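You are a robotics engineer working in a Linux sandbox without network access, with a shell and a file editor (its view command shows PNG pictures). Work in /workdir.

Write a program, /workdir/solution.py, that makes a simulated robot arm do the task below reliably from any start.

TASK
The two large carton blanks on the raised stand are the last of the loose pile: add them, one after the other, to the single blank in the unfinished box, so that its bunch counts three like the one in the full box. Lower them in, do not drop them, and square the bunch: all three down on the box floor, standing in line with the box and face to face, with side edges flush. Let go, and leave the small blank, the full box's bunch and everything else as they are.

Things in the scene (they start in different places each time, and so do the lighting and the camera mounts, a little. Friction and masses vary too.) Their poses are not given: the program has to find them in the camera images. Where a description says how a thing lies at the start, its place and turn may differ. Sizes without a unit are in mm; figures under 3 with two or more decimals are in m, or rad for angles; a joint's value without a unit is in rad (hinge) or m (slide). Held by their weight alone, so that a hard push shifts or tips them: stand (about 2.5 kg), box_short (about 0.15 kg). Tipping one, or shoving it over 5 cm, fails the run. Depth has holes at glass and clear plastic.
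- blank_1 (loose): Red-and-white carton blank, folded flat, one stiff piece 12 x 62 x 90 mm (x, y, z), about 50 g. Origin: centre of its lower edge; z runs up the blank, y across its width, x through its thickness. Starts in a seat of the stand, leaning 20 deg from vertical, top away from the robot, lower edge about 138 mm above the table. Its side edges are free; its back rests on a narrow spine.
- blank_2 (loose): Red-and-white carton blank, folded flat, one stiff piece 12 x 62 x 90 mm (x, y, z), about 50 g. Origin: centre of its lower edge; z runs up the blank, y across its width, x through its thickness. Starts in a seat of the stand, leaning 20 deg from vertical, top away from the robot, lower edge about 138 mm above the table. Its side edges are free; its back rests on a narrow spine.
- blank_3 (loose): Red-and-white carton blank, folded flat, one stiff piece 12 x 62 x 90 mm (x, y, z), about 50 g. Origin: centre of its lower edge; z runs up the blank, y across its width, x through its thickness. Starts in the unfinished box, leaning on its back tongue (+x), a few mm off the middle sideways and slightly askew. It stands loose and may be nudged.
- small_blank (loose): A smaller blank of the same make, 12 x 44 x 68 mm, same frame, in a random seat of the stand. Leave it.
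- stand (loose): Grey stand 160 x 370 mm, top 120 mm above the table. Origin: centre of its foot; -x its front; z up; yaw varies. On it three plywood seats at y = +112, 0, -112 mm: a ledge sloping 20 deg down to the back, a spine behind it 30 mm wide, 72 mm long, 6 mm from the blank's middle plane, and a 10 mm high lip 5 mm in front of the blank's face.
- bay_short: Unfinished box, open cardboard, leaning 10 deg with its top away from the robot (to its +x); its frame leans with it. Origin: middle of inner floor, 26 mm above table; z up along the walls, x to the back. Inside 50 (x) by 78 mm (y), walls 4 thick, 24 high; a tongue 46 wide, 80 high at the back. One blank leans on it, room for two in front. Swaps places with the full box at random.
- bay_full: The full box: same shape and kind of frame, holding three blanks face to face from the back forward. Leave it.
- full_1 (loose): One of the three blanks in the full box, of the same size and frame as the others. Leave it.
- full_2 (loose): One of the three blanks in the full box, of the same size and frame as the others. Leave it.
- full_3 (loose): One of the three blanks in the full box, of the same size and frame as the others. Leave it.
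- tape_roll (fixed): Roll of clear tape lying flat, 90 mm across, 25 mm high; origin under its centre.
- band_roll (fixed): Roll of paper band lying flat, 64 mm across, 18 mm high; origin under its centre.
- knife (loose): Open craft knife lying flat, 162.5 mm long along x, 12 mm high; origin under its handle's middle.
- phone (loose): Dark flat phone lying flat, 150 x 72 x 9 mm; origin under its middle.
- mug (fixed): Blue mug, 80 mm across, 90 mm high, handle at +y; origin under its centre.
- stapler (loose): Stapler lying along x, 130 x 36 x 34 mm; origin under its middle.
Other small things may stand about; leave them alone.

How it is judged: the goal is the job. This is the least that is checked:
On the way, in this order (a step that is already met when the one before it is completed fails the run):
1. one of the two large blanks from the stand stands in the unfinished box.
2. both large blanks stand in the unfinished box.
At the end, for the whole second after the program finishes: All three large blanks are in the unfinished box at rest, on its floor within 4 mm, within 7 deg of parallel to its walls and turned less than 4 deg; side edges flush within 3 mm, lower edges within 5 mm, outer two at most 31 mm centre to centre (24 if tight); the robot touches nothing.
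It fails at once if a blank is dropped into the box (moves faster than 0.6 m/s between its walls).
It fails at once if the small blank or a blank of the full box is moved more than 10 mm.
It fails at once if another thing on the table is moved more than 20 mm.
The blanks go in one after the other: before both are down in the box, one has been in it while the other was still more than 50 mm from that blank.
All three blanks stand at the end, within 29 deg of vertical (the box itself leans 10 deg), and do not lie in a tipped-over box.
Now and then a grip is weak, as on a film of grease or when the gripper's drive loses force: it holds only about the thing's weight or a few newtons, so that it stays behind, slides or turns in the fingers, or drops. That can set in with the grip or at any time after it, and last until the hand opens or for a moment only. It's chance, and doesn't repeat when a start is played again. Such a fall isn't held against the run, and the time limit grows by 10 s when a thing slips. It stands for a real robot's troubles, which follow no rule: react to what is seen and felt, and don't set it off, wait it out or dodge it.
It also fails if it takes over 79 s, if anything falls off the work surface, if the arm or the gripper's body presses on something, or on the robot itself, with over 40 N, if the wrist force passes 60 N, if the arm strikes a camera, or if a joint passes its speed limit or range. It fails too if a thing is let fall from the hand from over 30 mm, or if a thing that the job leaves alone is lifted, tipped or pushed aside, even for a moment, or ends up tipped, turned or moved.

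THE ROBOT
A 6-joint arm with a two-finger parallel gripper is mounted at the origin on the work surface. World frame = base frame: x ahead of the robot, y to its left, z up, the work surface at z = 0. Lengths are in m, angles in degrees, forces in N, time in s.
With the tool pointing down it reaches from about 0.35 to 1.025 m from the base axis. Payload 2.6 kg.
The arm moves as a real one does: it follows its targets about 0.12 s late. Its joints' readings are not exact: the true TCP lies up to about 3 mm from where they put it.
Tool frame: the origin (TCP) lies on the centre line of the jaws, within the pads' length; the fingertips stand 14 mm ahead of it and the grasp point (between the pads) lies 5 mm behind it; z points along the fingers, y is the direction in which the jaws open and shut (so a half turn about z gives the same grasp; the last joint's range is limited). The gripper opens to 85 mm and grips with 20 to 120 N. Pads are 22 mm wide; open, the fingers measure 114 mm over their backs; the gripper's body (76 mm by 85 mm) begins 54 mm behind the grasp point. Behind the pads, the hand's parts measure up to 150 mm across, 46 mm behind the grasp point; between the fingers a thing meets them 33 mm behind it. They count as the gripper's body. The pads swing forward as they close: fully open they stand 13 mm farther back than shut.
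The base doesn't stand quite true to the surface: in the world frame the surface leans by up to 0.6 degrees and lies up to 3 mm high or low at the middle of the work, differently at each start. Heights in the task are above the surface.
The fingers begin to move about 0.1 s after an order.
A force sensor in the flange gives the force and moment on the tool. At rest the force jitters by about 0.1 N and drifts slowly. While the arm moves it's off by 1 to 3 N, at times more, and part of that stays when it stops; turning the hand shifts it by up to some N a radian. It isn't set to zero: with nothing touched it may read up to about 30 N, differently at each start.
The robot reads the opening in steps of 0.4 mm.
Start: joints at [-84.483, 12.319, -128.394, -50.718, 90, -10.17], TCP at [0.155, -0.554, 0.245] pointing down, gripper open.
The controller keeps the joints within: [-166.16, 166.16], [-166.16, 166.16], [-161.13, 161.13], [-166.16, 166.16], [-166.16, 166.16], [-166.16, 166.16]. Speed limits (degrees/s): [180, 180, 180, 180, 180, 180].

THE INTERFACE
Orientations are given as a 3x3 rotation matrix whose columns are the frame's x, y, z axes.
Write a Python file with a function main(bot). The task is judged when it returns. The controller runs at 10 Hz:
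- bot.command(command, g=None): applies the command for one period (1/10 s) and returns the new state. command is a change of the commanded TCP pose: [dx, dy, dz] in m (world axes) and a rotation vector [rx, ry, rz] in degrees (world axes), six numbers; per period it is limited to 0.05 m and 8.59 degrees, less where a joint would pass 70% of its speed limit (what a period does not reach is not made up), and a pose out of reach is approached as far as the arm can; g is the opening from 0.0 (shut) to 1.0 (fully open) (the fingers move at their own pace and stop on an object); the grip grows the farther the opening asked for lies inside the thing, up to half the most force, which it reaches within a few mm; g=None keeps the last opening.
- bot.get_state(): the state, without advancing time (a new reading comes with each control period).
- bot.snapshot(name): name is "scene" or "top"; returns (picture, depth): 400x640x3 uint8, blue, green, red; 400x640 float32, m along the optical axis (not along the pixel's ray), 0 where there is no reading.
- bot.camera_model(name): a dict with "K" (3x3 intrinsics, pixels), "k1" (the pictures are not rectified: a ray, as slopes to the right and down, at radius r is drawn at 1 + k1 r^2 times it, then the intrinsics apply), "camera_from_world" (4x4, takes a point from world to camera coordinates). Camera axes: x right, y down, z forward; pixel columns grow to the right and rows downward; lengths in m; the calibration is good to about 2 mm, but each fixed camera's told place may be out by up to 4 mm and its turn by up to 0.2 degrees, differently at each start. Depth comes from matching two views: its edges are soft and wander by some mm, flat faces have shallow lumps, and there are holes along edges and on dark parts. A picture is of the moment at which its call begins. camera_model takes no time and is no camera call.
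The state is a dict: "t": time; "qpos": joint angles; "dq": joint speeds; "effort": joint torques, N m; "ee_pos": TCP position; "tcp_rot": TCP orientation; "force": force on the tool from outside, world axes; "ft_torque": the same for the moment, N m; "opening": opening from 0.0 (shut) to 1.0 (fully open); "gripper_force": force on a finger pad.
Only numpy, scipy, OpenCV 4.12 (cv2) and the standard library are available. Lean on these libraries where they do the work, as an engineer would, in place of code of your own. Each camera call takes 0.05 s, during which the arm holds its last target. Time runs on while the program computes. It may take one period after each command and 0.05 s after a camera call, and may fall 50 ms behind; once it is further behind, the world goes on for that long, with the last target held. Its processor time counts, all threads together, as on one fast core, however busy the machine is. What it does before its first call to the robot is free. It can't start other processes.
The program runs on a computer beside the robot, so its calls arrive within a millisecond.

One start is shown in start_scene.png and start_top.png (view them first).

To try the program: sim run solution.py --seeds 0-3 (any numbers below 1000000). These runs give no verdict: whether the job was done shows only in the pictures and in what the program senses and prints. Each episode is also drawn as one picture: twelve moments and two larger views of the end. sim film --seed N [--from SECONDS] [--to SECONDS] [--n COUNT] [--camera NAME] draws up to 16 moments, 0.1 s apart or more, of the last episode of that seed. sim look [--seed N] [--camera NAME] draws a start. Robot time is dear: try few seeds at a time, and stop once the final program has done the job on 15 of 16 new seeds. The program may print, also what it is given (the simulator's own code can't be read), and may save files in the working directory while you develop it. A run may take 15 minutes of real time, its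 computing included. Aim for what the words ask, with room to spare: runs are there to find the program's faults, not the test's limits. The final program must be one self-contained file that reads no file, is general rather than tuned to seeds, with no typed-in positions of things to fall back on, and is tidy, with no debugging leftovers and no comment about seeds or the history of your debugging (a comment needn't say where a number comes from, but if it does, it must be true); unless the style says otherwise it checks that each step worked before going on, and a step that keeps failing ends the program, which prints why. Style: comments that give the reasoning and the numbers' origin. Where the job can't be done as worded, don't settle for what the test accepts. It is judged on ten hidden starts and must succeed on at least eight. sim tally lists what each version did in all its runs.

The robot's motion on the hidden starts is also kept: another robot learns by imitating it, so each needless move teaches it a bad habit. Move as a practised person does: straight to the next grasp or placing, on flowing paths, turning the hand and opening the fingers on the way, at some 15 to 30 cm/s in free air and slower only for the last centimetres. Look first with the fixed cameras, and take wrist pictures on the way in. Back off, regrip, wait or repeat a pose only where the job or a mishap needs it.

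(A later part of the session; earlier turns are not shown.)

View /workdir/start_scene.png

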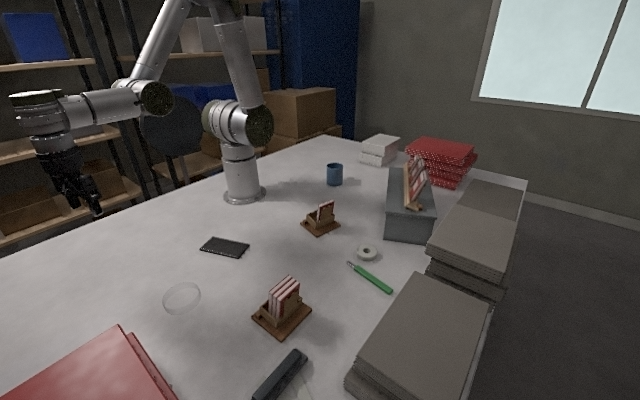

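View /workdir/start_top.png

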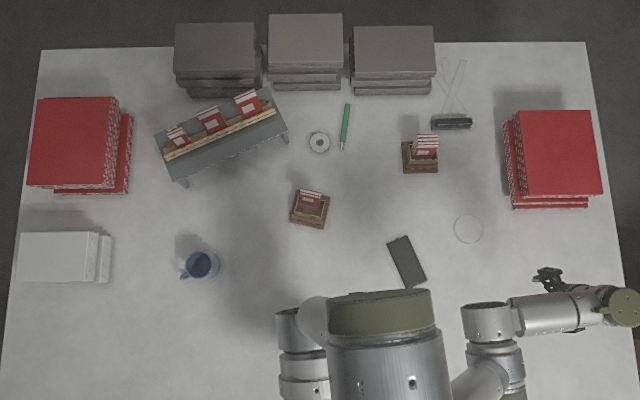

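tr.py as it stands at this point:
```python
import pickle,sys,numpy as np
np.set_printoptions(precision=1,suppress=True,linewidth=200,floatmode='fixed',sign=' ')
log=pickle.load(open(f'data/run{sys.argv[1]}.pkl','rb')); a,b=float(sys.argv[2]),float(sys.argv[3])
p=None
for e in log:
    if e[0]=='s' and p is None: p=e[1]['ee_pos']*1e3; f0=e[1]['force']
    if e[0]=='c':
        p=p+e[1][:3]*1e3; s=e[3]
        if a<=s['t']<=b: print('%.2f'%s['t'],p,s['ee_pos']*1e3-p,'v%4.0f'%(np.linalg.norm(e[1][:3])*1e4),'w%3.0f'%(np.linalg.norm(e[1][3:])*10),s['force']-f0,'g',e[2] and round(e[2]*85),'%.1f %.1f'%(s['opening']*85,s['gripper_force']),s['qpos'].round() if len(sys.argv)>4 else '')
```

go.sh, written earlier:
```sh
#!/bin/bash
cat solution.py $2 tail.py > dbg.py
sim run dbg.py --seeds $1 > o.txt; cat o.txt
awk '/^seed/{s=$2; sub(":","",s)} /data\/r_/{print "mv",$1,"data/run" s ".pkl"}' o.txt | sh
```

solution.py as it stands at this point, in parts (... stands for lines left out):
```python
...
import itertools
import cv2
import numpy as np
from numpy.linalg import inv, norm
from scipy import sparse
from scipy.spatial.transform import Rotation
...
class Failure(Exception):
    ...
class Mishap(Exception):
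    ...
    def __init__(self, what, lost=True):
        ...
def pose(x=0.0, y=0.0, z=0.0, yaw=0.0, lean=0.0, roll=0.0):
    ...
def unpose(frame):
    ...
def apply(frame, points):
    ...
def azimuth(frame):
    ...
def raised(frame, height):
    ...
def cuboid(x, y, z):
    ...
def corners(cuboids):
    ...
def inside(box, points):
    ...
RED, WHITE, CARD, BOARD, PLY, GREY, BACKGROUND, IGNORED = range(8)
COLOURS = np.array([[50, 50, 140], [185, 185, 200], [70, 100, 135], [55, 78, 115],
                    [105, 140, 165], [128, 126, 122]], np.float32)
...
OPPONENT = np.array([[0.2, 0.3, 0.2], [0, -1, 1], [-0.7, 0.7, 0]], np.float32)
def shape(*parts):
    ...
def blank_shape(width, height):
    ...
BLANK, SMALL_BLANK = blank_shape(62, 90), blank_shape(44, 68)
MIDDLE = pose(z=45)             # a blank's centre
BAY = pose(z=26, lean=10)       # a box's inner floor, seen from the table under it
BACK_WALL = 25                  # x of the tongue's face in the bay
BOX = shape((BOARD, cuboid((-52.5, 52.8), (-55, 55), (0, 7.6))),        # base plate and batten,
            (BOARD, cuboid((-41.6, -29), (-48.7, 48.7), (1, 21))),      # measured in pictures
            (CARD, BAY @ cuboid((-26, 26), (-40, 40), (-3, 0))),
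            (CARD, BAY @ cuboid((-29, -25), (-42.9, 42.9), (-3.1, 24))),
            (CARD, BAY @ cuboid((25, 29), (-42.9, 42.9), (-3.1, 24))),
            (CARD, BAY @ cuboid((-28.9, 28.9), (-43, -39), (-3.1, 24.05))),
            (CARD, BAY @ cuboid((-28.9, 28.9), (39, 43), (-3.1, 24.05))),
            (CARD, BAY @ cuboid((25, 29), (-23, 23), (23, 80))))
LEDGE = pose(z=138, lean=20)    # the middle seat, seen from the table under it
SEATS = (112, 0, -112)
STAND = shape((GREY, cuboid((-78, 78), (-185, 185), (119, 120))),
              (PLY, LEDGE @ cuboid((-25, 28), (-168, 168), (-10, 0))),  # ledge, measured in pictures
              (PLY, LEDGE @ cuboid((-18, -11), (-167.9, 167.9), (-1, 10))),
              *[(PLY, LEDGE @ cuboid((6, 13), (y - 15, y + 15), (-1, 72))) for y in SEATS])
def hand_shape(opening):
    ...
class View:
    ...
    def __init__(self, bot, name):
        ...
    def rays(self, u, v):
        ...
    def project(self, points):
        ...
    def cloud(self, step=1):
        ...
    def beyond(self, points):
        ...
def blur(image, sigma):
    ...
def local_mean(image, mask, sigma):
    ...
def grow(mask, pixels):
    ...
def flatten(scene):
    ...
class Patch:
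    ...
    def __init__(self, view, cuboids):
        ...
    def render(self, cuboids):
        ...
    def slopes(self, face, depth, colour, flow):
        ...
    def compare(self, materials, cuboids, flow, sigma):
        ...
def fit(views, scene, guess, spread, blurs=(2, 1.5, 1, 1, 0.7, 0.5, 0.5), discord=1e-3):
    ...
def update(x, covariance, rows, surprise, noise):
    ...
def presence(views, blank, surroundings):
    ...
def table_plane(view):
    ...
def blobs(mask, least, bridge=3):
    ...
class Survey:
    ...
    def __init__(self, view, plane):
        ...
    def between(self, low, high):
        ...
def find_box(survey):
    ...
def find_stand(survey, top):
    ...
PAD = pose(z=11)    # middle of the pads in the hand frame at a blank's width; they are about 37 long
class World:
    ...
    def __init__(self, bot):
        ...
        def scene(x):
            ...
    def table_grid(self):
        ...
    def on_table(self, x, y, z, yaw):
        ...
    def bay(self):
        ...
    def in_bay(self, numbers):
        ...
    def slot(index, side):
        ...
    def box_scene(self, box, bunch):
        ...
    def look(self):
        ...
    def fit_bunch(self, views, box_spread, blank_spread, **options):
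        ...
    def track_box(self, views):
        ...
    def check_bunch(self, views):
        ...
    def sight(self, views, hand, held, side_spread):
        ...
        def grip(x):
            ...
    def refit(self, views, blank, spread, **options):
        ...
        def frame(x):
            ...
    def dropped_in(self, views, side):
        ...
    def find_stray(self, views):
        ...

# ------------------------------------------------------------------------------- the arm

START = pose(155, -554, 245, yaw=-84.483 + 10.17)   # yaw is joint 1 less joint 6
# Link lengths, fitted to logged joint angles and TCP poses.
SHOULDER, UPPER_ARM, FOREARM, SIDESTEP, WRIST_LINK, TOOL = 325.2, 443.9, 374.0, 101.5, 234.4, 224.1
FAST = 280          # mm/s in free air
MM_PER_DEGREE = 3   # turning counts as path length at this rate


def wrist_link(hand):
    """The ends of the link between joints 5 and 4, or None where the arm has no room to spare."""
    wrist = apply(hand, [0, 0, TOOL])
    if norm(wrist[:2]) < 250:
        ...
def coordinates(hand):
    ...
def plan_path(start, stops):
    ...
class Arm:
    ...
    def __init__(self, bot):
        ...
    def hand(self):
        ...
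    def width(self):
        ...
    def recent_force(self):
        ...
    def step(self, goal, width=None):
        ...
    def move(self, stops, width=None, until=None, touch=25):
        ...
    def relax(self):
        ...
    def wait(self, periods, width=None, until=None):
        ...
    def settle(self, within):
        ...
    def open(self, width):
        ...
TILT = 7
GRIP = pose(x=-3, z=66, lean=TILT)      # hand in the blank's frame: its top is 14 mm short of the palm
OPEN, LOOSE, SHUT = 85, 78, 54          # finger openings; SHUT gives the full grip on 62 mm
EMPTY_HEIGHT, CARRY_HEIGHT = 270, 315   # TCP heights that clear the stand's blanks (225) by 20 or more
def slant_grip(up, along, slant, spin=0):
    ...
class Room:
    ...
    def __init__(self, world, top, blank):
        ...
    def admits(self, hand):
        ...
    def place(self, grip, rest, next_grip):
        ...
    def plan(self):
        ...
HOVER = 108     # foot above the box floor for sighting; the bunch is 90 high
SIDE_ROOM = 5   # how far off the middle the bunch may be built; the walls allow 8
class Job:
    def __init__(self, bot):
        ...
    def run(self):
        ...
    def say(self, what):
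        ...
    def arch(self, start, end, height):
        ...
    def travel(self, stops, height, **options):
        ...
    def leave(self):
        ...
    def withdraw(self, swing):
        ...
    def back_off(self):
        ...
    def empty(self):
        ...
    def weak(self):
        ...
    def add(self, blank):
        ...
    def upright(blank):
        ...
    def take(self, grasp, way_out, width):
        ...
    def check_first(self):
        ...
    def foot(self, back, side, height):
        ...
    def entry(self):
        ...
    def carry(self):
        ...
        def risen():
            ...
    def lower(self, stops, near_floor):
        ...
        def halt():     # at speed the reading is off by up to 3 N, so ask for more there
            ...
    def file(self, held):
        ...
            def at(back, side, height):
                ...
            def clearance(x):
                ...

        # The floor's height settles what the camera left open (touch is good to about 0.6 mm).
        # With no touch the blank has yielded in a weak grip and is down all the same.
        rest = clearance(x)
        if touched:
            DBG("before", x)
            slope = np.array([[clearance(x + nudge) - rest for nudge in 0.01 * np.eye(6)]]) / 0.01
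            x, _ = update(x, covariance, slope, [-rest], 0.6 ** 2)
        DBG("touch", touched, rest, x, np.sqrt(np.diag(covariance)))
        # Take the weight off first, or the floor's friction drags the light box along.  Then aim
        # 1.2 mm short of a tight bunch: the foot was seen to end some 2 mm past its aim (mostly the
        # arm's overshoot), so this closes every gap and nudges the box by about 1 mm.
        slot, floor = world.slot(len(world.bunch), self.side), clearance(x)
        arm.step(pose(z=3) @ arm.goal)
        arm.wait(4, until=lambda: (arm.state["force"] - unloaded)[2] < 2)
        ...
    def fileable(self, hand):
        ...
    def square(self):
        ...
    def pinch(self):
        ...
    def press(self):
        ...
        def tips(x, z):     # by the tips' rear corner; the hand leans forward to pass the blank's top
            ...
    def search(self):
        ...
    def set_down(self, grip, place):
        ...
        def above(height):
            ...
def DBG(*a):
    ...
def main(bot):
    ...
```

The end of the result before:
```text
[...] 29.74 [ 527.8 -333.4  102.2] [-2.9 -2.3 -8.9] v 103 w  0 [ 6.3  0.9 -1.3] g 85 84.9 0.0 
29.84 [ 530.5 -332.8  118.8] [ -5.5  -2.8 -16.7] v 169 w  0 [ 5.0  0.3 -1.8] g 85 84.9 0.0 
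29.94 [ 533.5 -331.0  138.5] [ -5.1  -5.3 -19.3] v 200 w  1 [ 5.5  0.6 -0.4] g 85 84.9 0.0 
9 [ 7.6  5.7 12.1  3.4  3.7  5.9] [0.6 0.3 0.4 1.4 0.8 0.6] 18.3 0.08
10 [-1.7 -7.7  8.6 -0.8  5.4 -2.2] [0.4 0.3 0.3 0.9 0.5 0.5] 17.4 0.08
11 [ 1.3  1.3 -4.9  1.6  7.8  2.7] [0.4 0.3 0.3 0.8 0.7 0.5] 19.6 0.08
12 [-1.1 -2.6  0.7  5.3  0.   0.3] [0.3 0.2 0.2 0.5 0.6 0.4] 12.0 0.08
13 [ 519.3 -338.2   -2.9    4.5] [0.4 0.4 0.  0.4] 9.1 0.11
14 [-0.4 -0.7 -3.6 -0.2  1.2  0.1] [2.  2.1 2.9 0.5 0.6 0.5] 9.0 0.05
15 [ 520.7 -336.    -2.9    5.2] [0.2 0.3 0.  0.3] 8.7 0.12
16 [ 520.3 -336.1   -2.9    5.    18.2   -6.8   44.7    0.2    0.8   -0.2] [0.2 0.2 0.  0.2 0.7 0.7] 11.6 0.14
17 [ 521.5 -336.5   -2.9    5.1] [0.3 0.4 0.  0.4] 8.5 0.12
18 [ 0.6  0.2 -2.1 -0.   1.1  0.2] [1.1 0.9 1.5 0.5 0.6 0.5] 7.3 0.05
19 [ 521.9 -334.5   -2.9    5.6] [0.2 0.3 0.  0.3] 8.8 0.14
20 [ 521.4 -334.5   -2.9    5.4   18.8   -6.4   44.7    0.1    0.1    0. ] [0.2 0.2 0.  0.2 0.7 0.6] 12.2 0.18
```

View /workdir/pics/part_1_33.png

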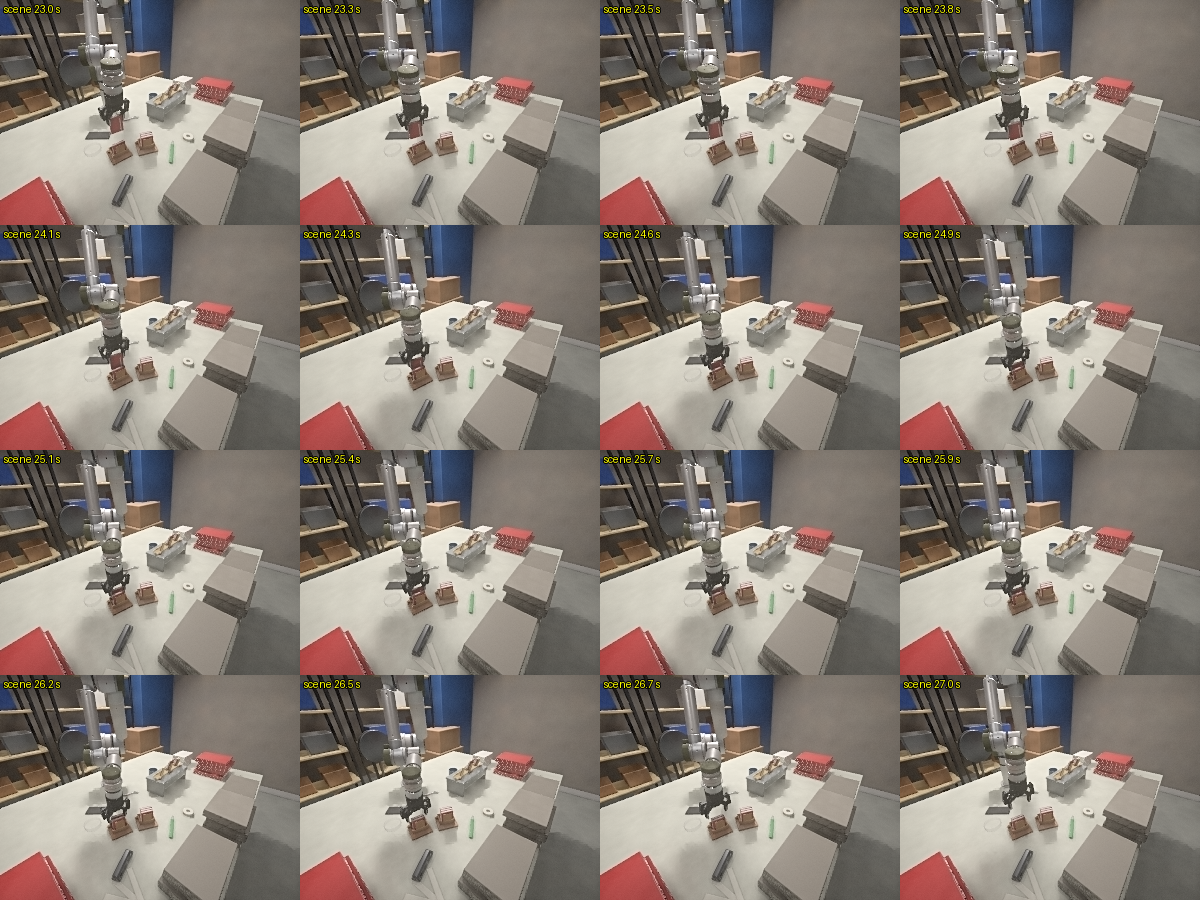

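```bash
cd /workdir && export OMP_NUM_THREADS=1 OPENBLAS_NUM_THREADS=1 && cat > trot.py <<'E'
import pickle,sys,numpy as np, solution as S
from scipy.spatial.transform import Rotation as R
np.set_printoptions(precision=1,suppress=True,linewidth=200)
for k in sys.argv[1:]:
    log=pickle.load(open(f'data/run{k}.pkl','rb')); r=R.from_matrix(S.START[:3,:3]); out=[]; quiet=0; mx=0; last=-9; dq=0
    for e in log:
        if e[0]=='c':
            w=e[1][3:]; r=R.from_rotvec(w,degrees=True)*r; mx=max(mx,np.linalg.norm(w)); dq=max(dq,abs(e[3]['dq']).max())
            quiet=quiet+1 if np.linalg.norm(w)<.2 and np.linalg.norm(e[1][:3])<.005 else 0
            if quiet>=2 and e[3]['t']>last+1.5:
                last=e[3]['t']; out.append('%.0f:%.1f'%(last,np.degrees((R.from_matrix(e[3]['tcp_rot']*[1,-1,-1])*r.inv()).magnitude())))
    print(k,'max turn %.1f dq %.0f'%(mx,dq),*out)
E
python trot.py 33 8 20 41 45 19 9
```

```text
33 max turn 8.4 dq 103 4:0.2 7:0.2 12:0.1 16:0.4 20:0.2 23:0.2 25:0.0 30:0.0 33:0.2 35:0.0 36:0.1 38:0.0
8 max turn 8.5 dq 78 4:0.1 7:0.4 14:0.3 18:0.4 19:0.2 22:0.1 26:0.3 28:0.1 29:0.0 33:0.1 36:0.2 38:0.1 39:0.0 41:0.0
20 max turn 8.2 dq 122 5:0.2 7:0.2 14:0.2 18:0.2 19:0.1 22:0.6 25:0.4 27:0.5 29:0.5 32:0.6 36:0.6 37:0.6 39:0.5 41:0.5
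41 max turn 3.1 dq 56 5:0.1 8:0.2 9:0.1 11:0.0 15:0.1 18:0.2 20:0.0 22:0.0 23:0.0
45 max turn 3.5 dq 48 4:0.2 7:0.1 9:0.1 11:0.2 15:0.1 18:0.1 20:0.0 22:0.2
19 max turn 3.5 dq 57 5:0.2 8:0.1 10:0.1 11:0.0 15:0.0 19:0.1 20:0.1 22:0.0 24:0.1
9 max turn 3.1 dq 55 5:0.2 8:0.2 10:0.1 11:0.1 15:0.1 18:0.3 19:0.1 21:0.0 23:0.1
```

```bash
cd /workdir && export OMP_NUM_THREADS=1 OPENBLAS_NUM_THREADS=1 && python - <<'E'
import pickle,numpy as np, solution as S
np.set_printoptions(precision=1,suppress=True,linewidth=200)
log=pickle.load(open('data/run33.pkl','rb'))
bay=S.pose(474.9,-298.6,-.1,-15.2)@S.BAY
for e in log:
    if e[0]=='c' and (25.8<e[3]['t']<27.2 or 35.7<e[3]['t']<36.3):
        f=S.pose(*e[3]['ee_pos']*1e3); f[:3,:3]=e[3]['tcp_rot']*[1,-1,-1]
        print('%.1f'%e[3]['t'],S.unpose(np.linalg.inv(bay)@f),e[3]['force'],e[3]['ft_torque']*1e3,e[3]['opening']*85)
E
sim film --seed 33 --from 25 --to 27.2 --n 4
```

```text
25.8 [-2.6 -2.5 74.7  0.7 -1.5 -0.3] [ 0.4 -0.7 14.4] [-101.8  -39.1   14.1] 60.405737704918025
25.9 [-1.4 -3.  73.5  0.7 -1.5 -0.3] [ 1.7 -0.6 14.5] [-161.9 -150.8   14. ] 60.405737704918025
26.0 [-1.6 -2.6 70.2  0.8 -1.3 -0.2] [ 0.3 -0.7 13.7] [-120.7 -120.2    4.8] 60.405737704918025
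26.1 [-0.9 -3.  69.7  0.8 -1.4 -0.3] [ 0.7 -0.9 13.8] [-120.    -5.8   15.3] 60.405737704918025
26.2 [-0.5 -2.6 70.1  0.8 -1.5 -0.3] [ 1.1 -1.3 14.7] [-129.6  -95.8   13.3] 73.19754098360654
26.3 [-0.7 -2.1 69.6  0.8 -1.4 -0.3] [ 0.6 -0.6 13.8] [-129.5  -83.3    1.5] 77.81680327868852
26.4 [-0.8 -2.  69.7  0.8 -1.4 -0.3] [ 0.6 -0.9 14.6] [-140.2  -96.6    9.7] 78.17213114754098
26.5 [-2.3 -1.5 71.   0.8 -1.2 -0.2] [ 0.7 -1.  13.6] [-158.3 -116.1    9.7] 84.9233606557377
26.6 [-5.2 -0.  78.8  0.8 -0.9  0. ] [-0.4 -0.1 12.4] [-103.8  -73.4    7.1] 84.9233606557377
26.7 [-5.  -0.2 95.7  0.8 -1.  -0.1] [ 0.7 -1.1 13.7] [-146.8 -103.5    6.1] 84.9233606557377
26.8 [ -5.2   1.1 115.3   0.9  -1.1  -0.2] [ 1.2 -2.8 15.3] [-210.  -101.1   18.5] 84.9233606557377
26.9 [ -8.1   8.6 130.5   1.1  -0.9  -0.2] [ 1.6 -3.9 14.7] [-216.2 -107.9   21.9] 84.9233606557377
27.0 [-12.9  23.4 142.9   1.5  -0.4  -0.2] [ 1.5 -2.2 13.5] [-191.8 -128.5   21. ] 84.9233606557377
27.1 [-20.1  44.  155.7   2.2   0.1  -0.2] [ 0.6 -0.9 14.9] [-160.  -122.7   10.3] 84.9233606557377
35.7 [-18.8   2.   69.2  -5.5   0.3   0.7] [ 1.2 -0.6 14.4] [-159.2 -135.3   15.5] 60.761065573770495
35.8 [-18.    1.5  71.   -5.5   0.3   0.7] [ 0.1 -0.5 14.1] [-135.1  -75.1   -0.6] 60.761065573770495
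35.9 [-15.4  -0.1  72.9  -5.5   0.1   0.6] [-0.6 -1.7 13. ] [-103.8   92.    23.1] 60.761065573770495
36.0 [-13.   -1.2  74.9  -5.5  -0.2   0.5] [ 0.7 -0.7 15.1] [-104.4  -36.1    6.9] 60.761065573770495
36.1 [-13.6  -0.8  72.2  -5.5   0.    0.6] [ 0.3 -0.2 13.2] [-122.9  -74.     4.6] 60.761065573770495
36.2 [-12.6  -1.3  71.3  -5.5  -0.1   0.5] [ 0.3 -1.2 14.7] [-106.9   79.7   15.3] 60.761065573770495
picture: /workdir/pics/part_2_33.png
```

```bash
cd /workdir && export OMP_NUM_THREADS=1 OPENBLAS_NUM_THREADS=1 && python - <<'E'
s=open('solution.py').read()
s=s.replace("MM_PER_DEGREE = 3   # turning counts as path length at this rate","MM_PER_DEGREE = 4   # turning counts as path length at this rate: 7 deg a period at most, of 8.59 allowed")
open('solution.py','w').write(s)
E
cat > d2.py <<'E'
np.set_printoptions(precision=1,suppress=True,linewidth=200)
_foot=Job.foot
def foot(self,back,side,height):
    return _foot(self,min(back,-6) if len(self.world.bunch)==2 else back,side,height)
Job.foot=foot
E
cat > d3.py <<'E'
np.set_printoptions(precision=1,suppress=True,linewidth=200)
_m1=main
def main(bot):
    class B:
        done=False; left=0; g=1; n=0
        def __getattr__(s,k): return getattr(bot,k)
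        def command(s,c,g=None):
            if g is not None: s.g=g
            st=bot.get_state()
            if not s.done and st['gripper_force']>30 and st['ee_pos'][2]<0.125: s.done=True; s.left=2; print('INJECT',st['t'],st['ee_pos']*1e3)
            if s.left: s.left-=1; return bot.command(c,66/85)
            return bot.command(c,s.g)
    _m1(B())
E
./go.sh 22,25 d2.py; ./go.sh 26,27 d3.py
```

```text
seed 22: ran (28.6 s, 1.1 s of it while the program computed)
  peaks (forces smoothed over 0.04 s; joint_speed as a share of its limit): {'wrist_N': 10.13, 'joint_speed': 0.25}
  printed:
    start [[19.   0.2 44.8  0.6  0.3 -0. ]] [ 539.1 -189.9    0.1  -12.1]
    before [ 0.7  0.1 -3.8  0.2  0.6  0.3]
    touch True -1.7 [ 1.7 -0.8 -2.3  0.2  0.5  0.3] [1.4 1.2 1.8 0.6 0.7 0.5]
    pre-home [-1.  -1.5  3.3] [-0.7  0.6 -0.6]
    home [ 0.1  0.5 -0.6] [-0.5  0.4  0.1]
    first [[19.   0.3 44.6  0.4  0.5  0.1]
     [ 7.3  0.5 44.7  0.1  0.  -0.5]] 0.2 [ 539.4 -189.3    0.1  -12.4]
    before [ 1.9 -0.1 -3.3  0.1  1.3  0.1]
    touch True -0.8 [ 2.4 -0.4 -2.6  0.1  1.3  0.1] [1.1 0.8 1.4 0.6 0.6 0.5]
    pre-home [-0.5  0.1  1. ] [-0.3  0.3  0.4]
    home [ 1.3 -0.9  0.8] [-0.2  0.1  0.2]
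    final [[19.2  0.7 44.5  0.3  0.6 -0. ]
     [ 6.9  1.1 44.8  0.3  0.8 -0.1]
     [-5.4  0.8 45.   0.1  1.2 -0.1]] [ 538.5 -188.7    0.1  -12.2]
    26.9 s: done; outer centres 24.6 mm apart, side edges within 0.3 mm, lower edges within 0.5 mm, turned 0.3 deg, leaning 1.2 deg
    data/r_1799216379633528048.pkl
seed 25: ran (27.42 s, 1.02 s of it while the program computed)
  peaks (forces smoothed over 0.04 s; joint_speed as a share of its limit): {'wrist_N': 19.48, 'joint_speed': 0.27}
  printed:
    start [[19.  -5.3 44.9 -0.2  0.1 -0. ]] [ 442.1 -204.7   -3.9   -6.2]
    before [-1.3 -0.8 -2.9  0.5  1.2  0.2]
    touch True 0.6 [-1.8 -0.5 -3.4  0.4  1.2  0.2] [1.5 1.1 1.7 0.5 0.7 0.5]
    pre-home [-0.7  1.3  2.7] [ 0.6 -0.1  0.5]
    home [ 0.3  0.6 -0.6] [ 0.9 -0.5  1. ]
    first [[19.3 -5.4 44.8  0.   0.2  0. ]
     [ 7.1 -4.7 45.   0.1  0.2 -0.1]] -5.0 [ 443.1 -204.7   -3.9   -6.7]
    before [-1.3 -0.5 -3.4  0.1  0.9  0.2]
    touch True -0.0 [-1.3 -0.5 -3.4  0.1  0.9  0.2] [1.2 0.8 1.3 0.6 0.7 0.5]
    pre-home [1.5 1.9 1.4] [0.2 0.3 0.8]
    home [-0.4  0.3 -0.5] [ 0.4  0.5 -0.1]
    final [[19.5 -5.3 44.8  0.4 -0.1 -0.2]
     [ 7.1 -5.4 45.1  0.1  0.4 -0.2]
     [-5.8 -5.3 45.2  0.   1.2 -0.2]] [ 441.8 -203.8   -3.9   -6.8]
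    25.8 s: done; outer centres 25.2 mm apart, side edges within 0.1 mm, lower edges within 0.4 mm, turned 0.4 deg, leaning 1.2 deg
    data/r_1799216377424010128.pkl
seed 22 drawn, picture: /workdir/pics/film_74_22.png
seed 25 drawn, picture: /workdir/pics/film_74_25.png
2 run
seed 26: ran (27.17 s, 0.97 s of it while the program computed)
  peaks (forces smoothed over 0.04 s; joint_speed as a share of its limit): {'wrist_N': 11.0, 'joint_speed': 0.33}
  printed:
    start [[18.7 -3.1 45.1 -0.4 -0.1  0. ]] [548.7  29.4  -4.7   9. ]
    INJECT 8.125 [555.2  29.2 116.4]
    8.5 s: the blank slipped out of the fingers
    before [ 1.2  0.2 -1.2  0.1  0.4  0. ]
    touch True 2.5 [ 0.9  1.3 -3.4  0.2  0.5  0.1] [0.9 1.8 1.7 0.6 0.9 0.7]
    pre-home [0.4 1.4 4.5] [-0.2  0.4  0.5]
    home [ 0.8  0.1 -0.3] [0.  0.1 0.7]
    final [[18.7 -1.7 44.8  0.3 -0.   0.1]
     [ 6.5 -1.3 45.2  0.1  0.1  0.4]
     [-5.4 -2.8 45.3  0.3 -0.3 -0. ]] [549.9  30.3  -4.7   8.8]
    25.6 s: done; outer centres 24.1 mm apart, side edges within 1.6 mm, lower edges within 0.5 mm, turned 0.3 deg, leaning 0.3 deg
    data/r_1799216410106128094.pkl
seed 27: ran (26.14 s, 1.04 s of it while the program computed)
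  peaks (forces smoothed over 0.04 s; joint_speed as a share of its limit): {'wrist_N': 22.66, 'joint_speed': 0.32}
  printed:
    start [[19.2  5.4 44.8 -0.2  0.4  0. ]] [ 452.2 -100.     3.4  -17.1]
    INJECT 9.1 [ 458.8 -100.2  122.3]
    before [ 1.2  1.2 -3.9  0.5  1.1  0.5]
    touch True 6.7 [-4.9  4.9 -9.4  0.1  0.4  0.5] [1.6 1.  1.4 0.5 0.5 0.4]
    pre-home [-0.7  0.7  3.4] [ 0.   0.2 -0.3]
    home [ 1.7 -0.4  0.6] [-2.3  1.  10. ]
    first [[19.6  5.  44.6  0.5  0.4 -0.1]
     [ 7.   1.8 45.   0.7  0.9  0. ]] 5.0 [ 462.8 -104.2    3.4  -16.9]
    touch False -6.7 [ 0.8 -0.  -4.1  0.3  0.9  0.2] [1.2 0.8 1.1 0.6 0.4 0.4]
    pre-home [-6.   0.6 -1.8] [-0.2  0.7  0.3]
    home [ 2.1 -0.3  1.8] [-0.1  0.1 -0.3]
    final [[19.5  2.1 44.7  0.3  0.3  0.2]
     [ 7.   2.3 44.8 -0.2  1.  -0.4]
     [-4.5  2.6 44.7  0.1  0.3  0. ]] [ 463.4 -104.4    3.4  -16.7]
    24.5 s: done; outer centres 24.0 mm apart, side edges within 0.5 mm, lower edges within 0.1 mm, turned 0.3 deg, leaning 1.0 deg
    data/r_1799216417166627134.pkl
seed 26 drawn, picture: /workdir/pics/film_76_26.png
seed 27 drawn, picture: /workdir/pics/film_76_27.png
2 run
```

```bash
cd /workdir && export OMP_NUM_THREADS=1 OPENBLAS_NUM_THREADS=1 && python - <<'E'
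s=open('solution.py').read()
s=s.replace('''            x, _ = update(x, covariance, slope, [-rest], 0.6 ** 2)
''','''            covariance[2, 2] += max(rest ** 2 - 3 ** 2, 0)      # over 3 mm off: it has slid since the sighting
            x, _ = update(x, covariance, slope, [-rest], 0.6 ** 2)
''')
open('solution.py','w').write(s)
E
python tr.py 26 20.5 23.8; python tr.py 27 18 21; sed -i 's/back,-6/back,-11.5/' d2.py; ./go.sh 22,25 d2.py
```

```text
20.58 [ 545.7   28.6   91.2] [-0.1 -2.9  7.3] v  19 w  0 [-0.7  0.7 -0.8] g 54 60.8 65.1 
20.68 [ 544.6   28.4   89.5] [ 1.3 -2.8  7.7] v  20 w  0 [-0.4  0.1 -0.6] g 54 60.8 65.1 
20.78 [ 544.5   28.0   88.8] [ 1.2 -2.8  5.9] v   7 w  0 [-0.3  0.5 -1.0] g 54 60.8 65.1 
20.88 [ 544.6   28.0   89.4] [ 1.5 -3.4  4.4] v   6 w  0 [-0.6  0.4 -1.0] g 54 60.8 65.1 
20.98 [ 544.5   28.2   90.1] [ 1.7 -3.8  3.9] v   7 w  0 [-1.2  0.1 -0.5] g 54 60.8 65.1 
21.08 [ 544.4   28.4   90.4] [ 1.8 -4.0  3.5] v   4 w  0 [-0.9  0.2 -0.8] g 54 60.8 65.1 
21.18 [ 544.4   28.5   90.5] [ 1.5 -4.0  3.2] v   2 w  0 [-0.5  0.5 -0.7] g 54 60.8 65.1 
21.28 [ 544.5   28.5   90.7] [ 0.7 -4.1  2.7] v   2 w  0 [-0.8  0.0 -0.6] g 78 60.8 65.1 
21.38 [ 544.8   28.6   90.9] [ 0.4 -4.2  2.6] v   4 w  0 [-0.6  0.4  0.2] g 78 73.6 0.0 
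21.48 [ 545.0   28.6   91.0] [ 0.2 -4.3  2.4] v   2 w  0 [-0.8  0.2  0.1] g 78 77.8 0.0 
21.58 [ 546.1   28.8   90.5] [-1.4 -4.6  3.0] v  12 w  8 [ 0.1 -0.2  0.2] g 78 78.2 0.0 
21.68 [ 549.1   29.3   89.0] [-6.7 -5.4  2.1] v  34 w 21 [-1.3  0.4 -0.4] g 78 78.2 0.0 
21.78 [ 553.7   30.0   88.0] [-7.7 -6.6  2.4] v  48 w 24 [-0.9  0.2 -0.0] g 78 78.2 0.0 
21.88 [ 557.1   31.0   86.4] [-6.4 -7.2  3.6] v  39 w 24 [-0.6  0.5 -0.4] g 78 78.2 0.0 
21.98 [ 559.9   31.8   84.2] [-4.1 -7.2  7.0] v  36 w 24 [-1.2  1.0  0.4] g 78 78.2 0.1 
22.08 [ 562.1   32.3   81.0] [-2.7 -7.0  9.3] v  39 w 24 [-0.5 -0.0  0.3] g 78 78.2 0.0 
22.18 [ 564.2   32.7   78.5] [-2.8 -6.8  8.8] v  33 w 21 [-0.9  0.6 -0.1] g 78 78.2 0.0 
22.28 [ 565.4   32.8   77.9] [-1.6 -6.6  6.8] v  13 w  8 [-0.5  0.4  0.1] g 78 78.2 0.0 
22.38 [ 565.6   32.8   78.4] [-0.6 -6.4  5.4] v   5 w  0 [-0.5  0.6 -0.2] g 78 78.2 0.0 
22.48 [ 565.7   32.8   78.7] [-0.4 -5.9  4.7] v   3 w  0 [-1.0 -0.2  0.7] g 78 78.2 0.0 
22.58 [ 565.8   32.6   79.0] [-0.4 -4.9  4.1] v   4 w  0 [-1.3 -0.4 -0.4] g 70 78.2 0.0 
22.68 [ 565.8   32.2   79.2] [-0.1 -4.0  3.9] v   5 w  0 [-1.2  0.3  0.6] g 65 70.0 0.2 
22.78 [ 565.6   31.8   79.3] [ 0.3 -3.6  3.8] v   4 w  0 [-1.0  0.3  0.7] g 62 65.0 0.2 
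22.88 [ 565.5   31.6   79.4] [ 0.6 -3.8  3.9] v   3 w  0 [-1.1 -0.1  1.3] g 59 62.2 0.5 
22.98 [ 565.3   31.7   79.3] [ 1.0 -3.8  4.2] v   2 w  0 [-0.7  0.2  0.7] g 59 61.1 65.6 
23.08 [ 565.1   31.6   79.2] [ 1.2 -3.7  4.3] v   2 w  0 [-0.1  0.6  3.5] g 59 61.1 65.6 
23.18 [ 565.1   31.6   79.2] [ 1.3 -3.7  4.4] v   1 w  0 [-0.2  0.6  2.7] g 78 61.1 65.6 
23.28 [ 565.0   31.6   79.1] [ 0.6 -3.8  3.8] v   0 w  0 [-1.5  0.0 -0.1] g 78 73.9 0.0 
23.38 [ 565.3   31.6   79.4] [ 0.6 -3.8  3.7] v   3 w  0 [-1.0  0.3  0.4] g 78 77.8 0.0 
23.48 [ 566.5   31.8   82.5] [-0.8 -4.0  0.5] v  34 w  0 [-1.0  0.0  0.4] g 78 78.2 0.0 
23.58 [ 570.0   32.4   91.8] [-6.4 -4.3 -9.4] v  99 w  0 [-1.5  0.9 -1.3] g 78 78.2 0.0 
23.68 [ 575.9   33.5  107.1] [ -9.7  -5.6 -17.1] v 165 w  0 [-1.5  0.2 -1.0] g 78 78.2 0.0 
23.78 [ 583.4   34.7  126.9] [ -9.8  -6.4 -20.9] v 211 w  0 [-0.8 -0.3 -0.9] g 78 78.2 0.0 
18.06 [459.7 -99.8 144.9] [ 3.5 -4.8 20.0] v 146 w  0 [ 0.2  2.5 -1.2] g 54 61.5 15.6 
18.16 [457.7 -99.1 132.3] [ 3.3 -4.8 18.3] v 128 w  0 [-0.4  1.7 -0.5] g 54 61.5 15.6 
18.26 [456.6 -98.8 125.6] [ 2.0 -4.3 12.0] v  68 w  0 [-0.3  2.7 -1.1] g 54 61.5 15.6 
18.36 [455.8 -98.5 120.3] [ 1.5 -4.1  9.3] v  54 w  0 [-0.4  2.4 -0.8] g 54 61.5 15.6 
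18.46 [454.9 -98.2 115.0] [ 2.0 -4.4  9.5] v  54 w  0 [-1.1  3.1 -0.0] g 54 61.5 15.6 
18.56 [454.1 -97.9 109.7] [ 2.0 -4.4  9.8] v  54 w  0 [-0.6  2.9 -0.7] g 54 61.5 15.6 
18.66 [453.3 -97.6 104.8] [ 1.7 -4.4  9.5] v  50 w  0 [-0.3  2.6  0.3] g 54 61.5 15.6 
18.76 [452.9 -97.5 102.5] [ 0.9 -4.2  6.6] v  23 w  0 [-0.4  2.9 -1.4] g 54 61.5 15.6 
18.86 [452.7 -97.4 101.2] [ 0.6 -4.0  5.2] v  14 w  0 [-0.6  3.0 -0.7] g 54 61.5 15.6 
18.96 [452.3 -97.5  99.8] [ 1.0 -4.0  5.4] v  14 w  0 [-1.0  3.1 -0.1] g 54 61.5 15.6 
19.06 [451.9 -97.5  98.3] [ 1.1 -4.1  5.7] v  15 w  0 [-1.0  2.9 -0.5] g 54 61.5 15.6 
19.16 [451.6 -97.3  96.9] [ 0.9 -4.2  5.6] v  15 w  0 [-0.4  3.4 -0.4] g 54 61.5 15.6 
19.26 [451.5 -97.2  95.5] [ 0.7 -4.1  5.4] v  14 w  0 [-0.4  3.1 -0.4] g 54 61.5 15.6 
19.36 [451.4 -97.2  94.2] [ 0.7 -4.1  5.4] v  13 w  0 [-0.4  3.6  1.1] g 54 61.5 15.0 
19.46 [451.1 -97.1  92.9] [ 1.1 -4.3  5.6] v  13 w  0 [-0.8  3.2  1.4] g 54 61.5 15.6 
19.56 [450.8 -97.0  91.5] [ 1.1 -4.2  5.6] v  15 w  0 [-0.6  3.2  1.7] g 54 61.5 15.8 
19.66 [450.6 -96.9  90.5] [ 0.7 -4.1  5.0] v  10 w  0 [-0.3  2.5  2.0] g 54 61.5 15.6 
19.76 [450.7 -97.0  93.6] [ 0.1 -3.9  0.9] v  31 w  0 [-0.6  2.5  0.5] g 54 61.5 15.6 
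19.86 [453.6 -97.0  92.9] [-3.0 -3.8  1.9] v  30 w  0 [-0.5  2.9 -0.2] g 54 61.5 15.5 
19.96 [456.5 -97.0  93.0] [-6.2 -3.5  0.9] v  29 w  0 [-0.9  3.3  0.0] g 54 61.5 15.7 
20.06 [457.6 -97.1  93.7] [-4.0 -4.8  1.1] v  13 w  0 [-0.5  2.5 -0.4] g 54 61.5 15.5 
20.16 [457.9 -96.6  93.4] [-1.8 -5.6  2.7] v   7 w  0 [-0.8  2.7 -0.7] g 54 61.5 15.4 
20.26 [457.3 -96.2  92.7] [-0.1 -5.4  3.9] v  11 w  0 [-0.7  2.8 -0.6] g 54 61.5 15.4 
20.36 [456.5 -96.2  92.2] [ 0.7 -4.7  4.4] v   9 w  0 [-0.5  3.0 -0.8] g 54 61.5 15.4 
20.46 [456.1 -96.5  91.9] [ 1.1 -4.4  4.7] v   6 w  0 [-0.7  3.3 -1.6] g 54 61.5 15.4 
20.56 [455.9 -96.7  91.8] [ 2.5 -4.7  5.8] v   3 w  0 [-0.8  2.7 -0.6] g 54 61.5 15.3 
20.66 [455.3 -96.5  91.3] [ 3.0 -4.9  6.5] v   7 w  0 [-0.4  3.2 -0.6] g 78 61.5 15.3 
20.76 [455.1 -96.5  91.0] [ 2.3 -4.5  6.0] v   4 w  0 [-0.2  2.5 -0.3] g 78 74.3 0.0 
20.86 [456.4 -96.9  90.9] [ 0.1 -3.6  5.1] v  14 w  8 [-0.7  2.8 -0.2] g 78 77.8 0.0 
20.96 [459.7 -98.0  90.8] [-6.2 -0.9  1.0] v  35 w 22 [-2.0  3.6 -0.6] g 78 78.2 0.0 
seed 22: ran (28.75 s, 1.25 s of it while the program computed)
  peaks (forces smoothed over 0.04 s; joint_speed as a share of its limit): {'wrist_N': 11.76, 'joint_speed': 0.23}
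  printed:
    start [[19.   0.2 44.8  0.6  0.3 -0. ]] [ 539.1 -189.9    0.1  -12.1]
    before [ 0.7  0.1 -3.9  0.2  0.7  0.3]
    touch True -1.8 [ 1.7 -0.8 -2.3  0.3  0.7  0.3] [1.4 1.2 1.9 0.6 0.7 0.5]
    pre-home [-2.6 -0.6  1.3] [-0.5 -0.4 -0.3]
    home [ 0.2  0.5 -0.4] [-0.5 -0.6  0.3]
    first [[19.1  0.3 44.4  0.5  0.5  0.1]
     [ 7.2  0.7 44.7  0.3  0.2 -0.2]] 0.2 [ 539.8 -189.6    0.1  -12.4]
    before [ 1.3 -0.  -4.1  0.3  0.7  0.2]
    touch True -1.7 [ 2.1 -0.6 -2.7  0.3  0.6  0.1] [1.1 0.8 1.4 0.6 0.7 0.5]
    pre-home [ 1.4 -1.2  2.1] [-0.1  0.2  0.3]
    home [-0.2  0.3  0. ] [-0.   0.5  0.5]
    final [[18.8  0.6 44.5  0.4  0.9  0. ]
     [ 7.   0.7 44.7  0.2  0.6 -0. ]
     [-5.3  0.6 44.8  0.3  0.9 -0.3]] [ 536.8 -188.     0.1  -12.5]
    27.1 s: done; outer centres 24.1 mm apart, side edges within 0.2 mm, lower edges within 0.3 mm, turned 0.4 deg, leaning 0.9 deg
    data/r_1799216468732436667.pkl
seed 25: ran (27.33 s, 1.03 s of it while the program computed)
  peaks (forces smoothed over 0.04 s; joint_speed as a share of its limit): {'wrist_N': 15.47, 'joint_speed': 0.25}
  printed:
    start [[19.  -5.3 44.9 -0.2  0.1 -0. ]] [ 442.1 -204.7   -3.9   -6.2]
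    before [-1.8 -0.5 -3.1  0.4  1.1  0.2]
    touch True 0.4 [-2.1 -0.3 -3.4  0.4  1.1  0.2] [1.5 1.1 1.7 0.5 0.7 0.5]
    pre-home [-0.9  1.4  2.7] [0.3 0.1 0.7]
    home [ 0.3  0.5 -0.6] [0.6 0.1 1.2]
    first [[19.3 -5.3 44.8  0.   0.1  0. ]
     [ 7.2 -4.5 45.1  0.   0.1 -0.1]] -5.0 [ 443.4 -204.9   -3.9   -6.6]
    before [-1.9 -0.6 -4.   0.3  0.9  0.3]
    touch True -0.6 [-1.5 -0.8 -3.5  0.4  0.9  0.3] [1.2 0.8 1.3 0.6 0.7 0.5]
    pre-home [-0.4  3.1 -0.1] [-0.1  0.  -0.1]
    home [ 1.9 -1.1  2. ] [1.  0.2 0.1]
    final [[19.3 -5.1 44.8  0.5  0.1 -0.1]
     [ 7.1 -5.4 45.1  0.1  0.3 -0.2]
     [-6.  -5.6 45.3 -0.2  1.5 -0.2]] [ 441.5 -203.9   -3.9   -6.8]
    25.7 s: done; outer centres 25.3 mm apart, side edges within 0.5 mm, lower edges within 0.5 mm, turned 0.5 deg, leaning 1.5 deg
    data/r_1799216467527494685.pkl
seed 22 drawn, picture: /workdir/pics/film_78_22.png
seed 25 drawn, picture: /workdir/pics/film_78_25.png
2 run
```

```bash
cd /workdir && export OMP_NUM_THREADS=1 OPENBLAS_NUM_THREADS=1 && cat > d4.py <<'E'
np.set_printoptions(precision=1,suppress=True,linewidth=200)
_sq=Job.square
def sq(self):
    _sq(self); self.press(); self.say('pressed'); _sq(self)
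Job.square=sq
E
./go.sh 28,29 d4.py
```

```text
seed 28: ran (37.42 s, 1.62 s of it while the program computed)
  peaks (forces smoothed over 0.04 s; joint_speed as a share of its limit): {'wrist_N': 12.22, 'joint_speed': 0.54}
  printed:
    start [[18.9  5.1 44.9  0.9  0.   0. ]] [ 568.  -344.4    1.1   -6.9]
    before [-0.1  3.4 -2.9  0.6  0.7  0.1]
    touch True 0.4 [-0.3  3.5 -3.3  0.6  0.7  0.1] [1.3 0.9 2.  0.5 0.7 0.5]
    pre-home [-5.2 -0.9  0.7] [-0.8 -0.6 -1.1]
    home [ 0.7  0.4 -0.4] [0.4 0.3 0.1]
    first [[19.6  5.1 44.8 -0.1 -0.2  0.1]
     [ 7.1  5.5 44.9 -0.   0.4 -0. ]] 5.0 [ 568.4 -343.9    1.1   -7.5]
    before [  1.5   0.6 -12.1   0.3  -2.8   0.4]
    touch True -3.4 [ 2.8 -0.2 -8.8  0.5 -2.7  0.4] [1.3 0.8 2.4 0.5 0.5 0.3]
    pre-home [-2.6 -3.   2.3] [0.  0.3 0.6]
    home [ 0.5  0.8 -0.5] [-0.1  0.3  1. ]
    final [[19.6  4.2 44.8  0.2 -0.2  0.1]
     [ 7.1  4.3 45.1  0.   0.3  0. ]
     [-5.2  4.3 45.   0.1  0.6  0.2]] [ 571.5 -343.2    1.1   -7.5]
    26.7 s: done; outer centres 24.8 mm apart, side edges within 0.1 mm, lower edges within 0.2 mm, turned 0.2 deg, leaning 0.6 deg
    30.9 s: pressed
    final [[19.5  5.  44.9  0.3  0.   0. ]
     [ 7.1  5.1 45.1  0.1  0.5  0. ]
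     [-5.2  5.1 45.   0.4  0.7  0. ]] [ 575.5 -343.7    1.1   -7.6]
    35.6 s: done; outer centres 24.7 mm apart, side edges within 0.1 mm, lower edges within 0.2 mm, turned 0.4 deg, leaning 0.7 deg
    data/r_1799216524097392827.pkl
seed 29: ran (36.95 s, 1.45 s of it while the program computed)
  peaks (forces smoothed over 0.04 s; joint_speed as a share of its limit): {'wrist_N': 10.26, 'joint_speed': 0.58}
  printed:
    start [[18.7 -3.4 45.  -0.4  0.  -0. ]] [ 622.6 -252.4    0.1   -7.9]
    before [ 0.   1.1 -2.9  0.8 -0.4  0.1]
    touch True 1.7 [-0.6  1.9 -4.4  0.7 -0.3  0.2] [1.2 1.3 2.1 0.5 0.7 0.6]
    pre-home [-1.7  1.6  3.1] [-0.2 -0.2 -0.7]
    home [ 0.7  0.2 -0.1] [0.3 0.3 0.5]
    first [[19.1 -3.3 44.7  0.1 -0.2 -0.3]
     [ 6.8 -3.6 45.2 -0.   0.1 -0.1]] -3.4 [ 623.6 -252.3    0.1   -8.7]
    before [ 0.9 -0.4 -4.6 -0.1 -0.   0.1]
    touch True -0.0 [ 0.9 -0.5 -4.5 -0.1 -0.   0.1] [0.9 0.8 1.5 0.5 0.7 0.6]
    pre-home [-0.8  0.7  3.9] [-1.5 -0.2 -1. ]
    home [ 0.6  0.  -0. ] [-0.2  0.3 -0.2]
    final [[19.5 -4.3 45.   0.2 -0.6 -0.4]
     [ 7.  -3.7 45.  -0.1 -0.1  0. ]
     [-4.9 -3.6 45.1  0.1 -0.5 -0.3]] [ 624.8 -251.8    0.1   -8.6]
    26.3 s: done; outer centres 24.4 mm apart, side edges within 0.7 mm, lower edges within 0.1 mm, turned 0.2 deg, leaning 0.6 deg
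    30.6 s: pressed
    final [[19.2 -3.6 44.9 -0.  -0.2  0.1]
     [ 6.7 -3.4 45.1 -0.   0.5 -0.2]
     [-4.6 -3.2 45.  -0.1 -0.7 -0.3]] [ 631.3 -253.     0.1   -8. ]
    35.3 s: done; outer centres 23.8 mm apart, side edges within 0.4 mm, lower edges within 0.2 mm, turned 0.1 deg, leaning 0.7 deg
    data/r_1799216524594621472.pkl
seed 28 drawn, picture: /workdir/pics/film_80_28.png
seed 29 drawn, picture: /workdir/pics/film_80_29.png
2 run
```

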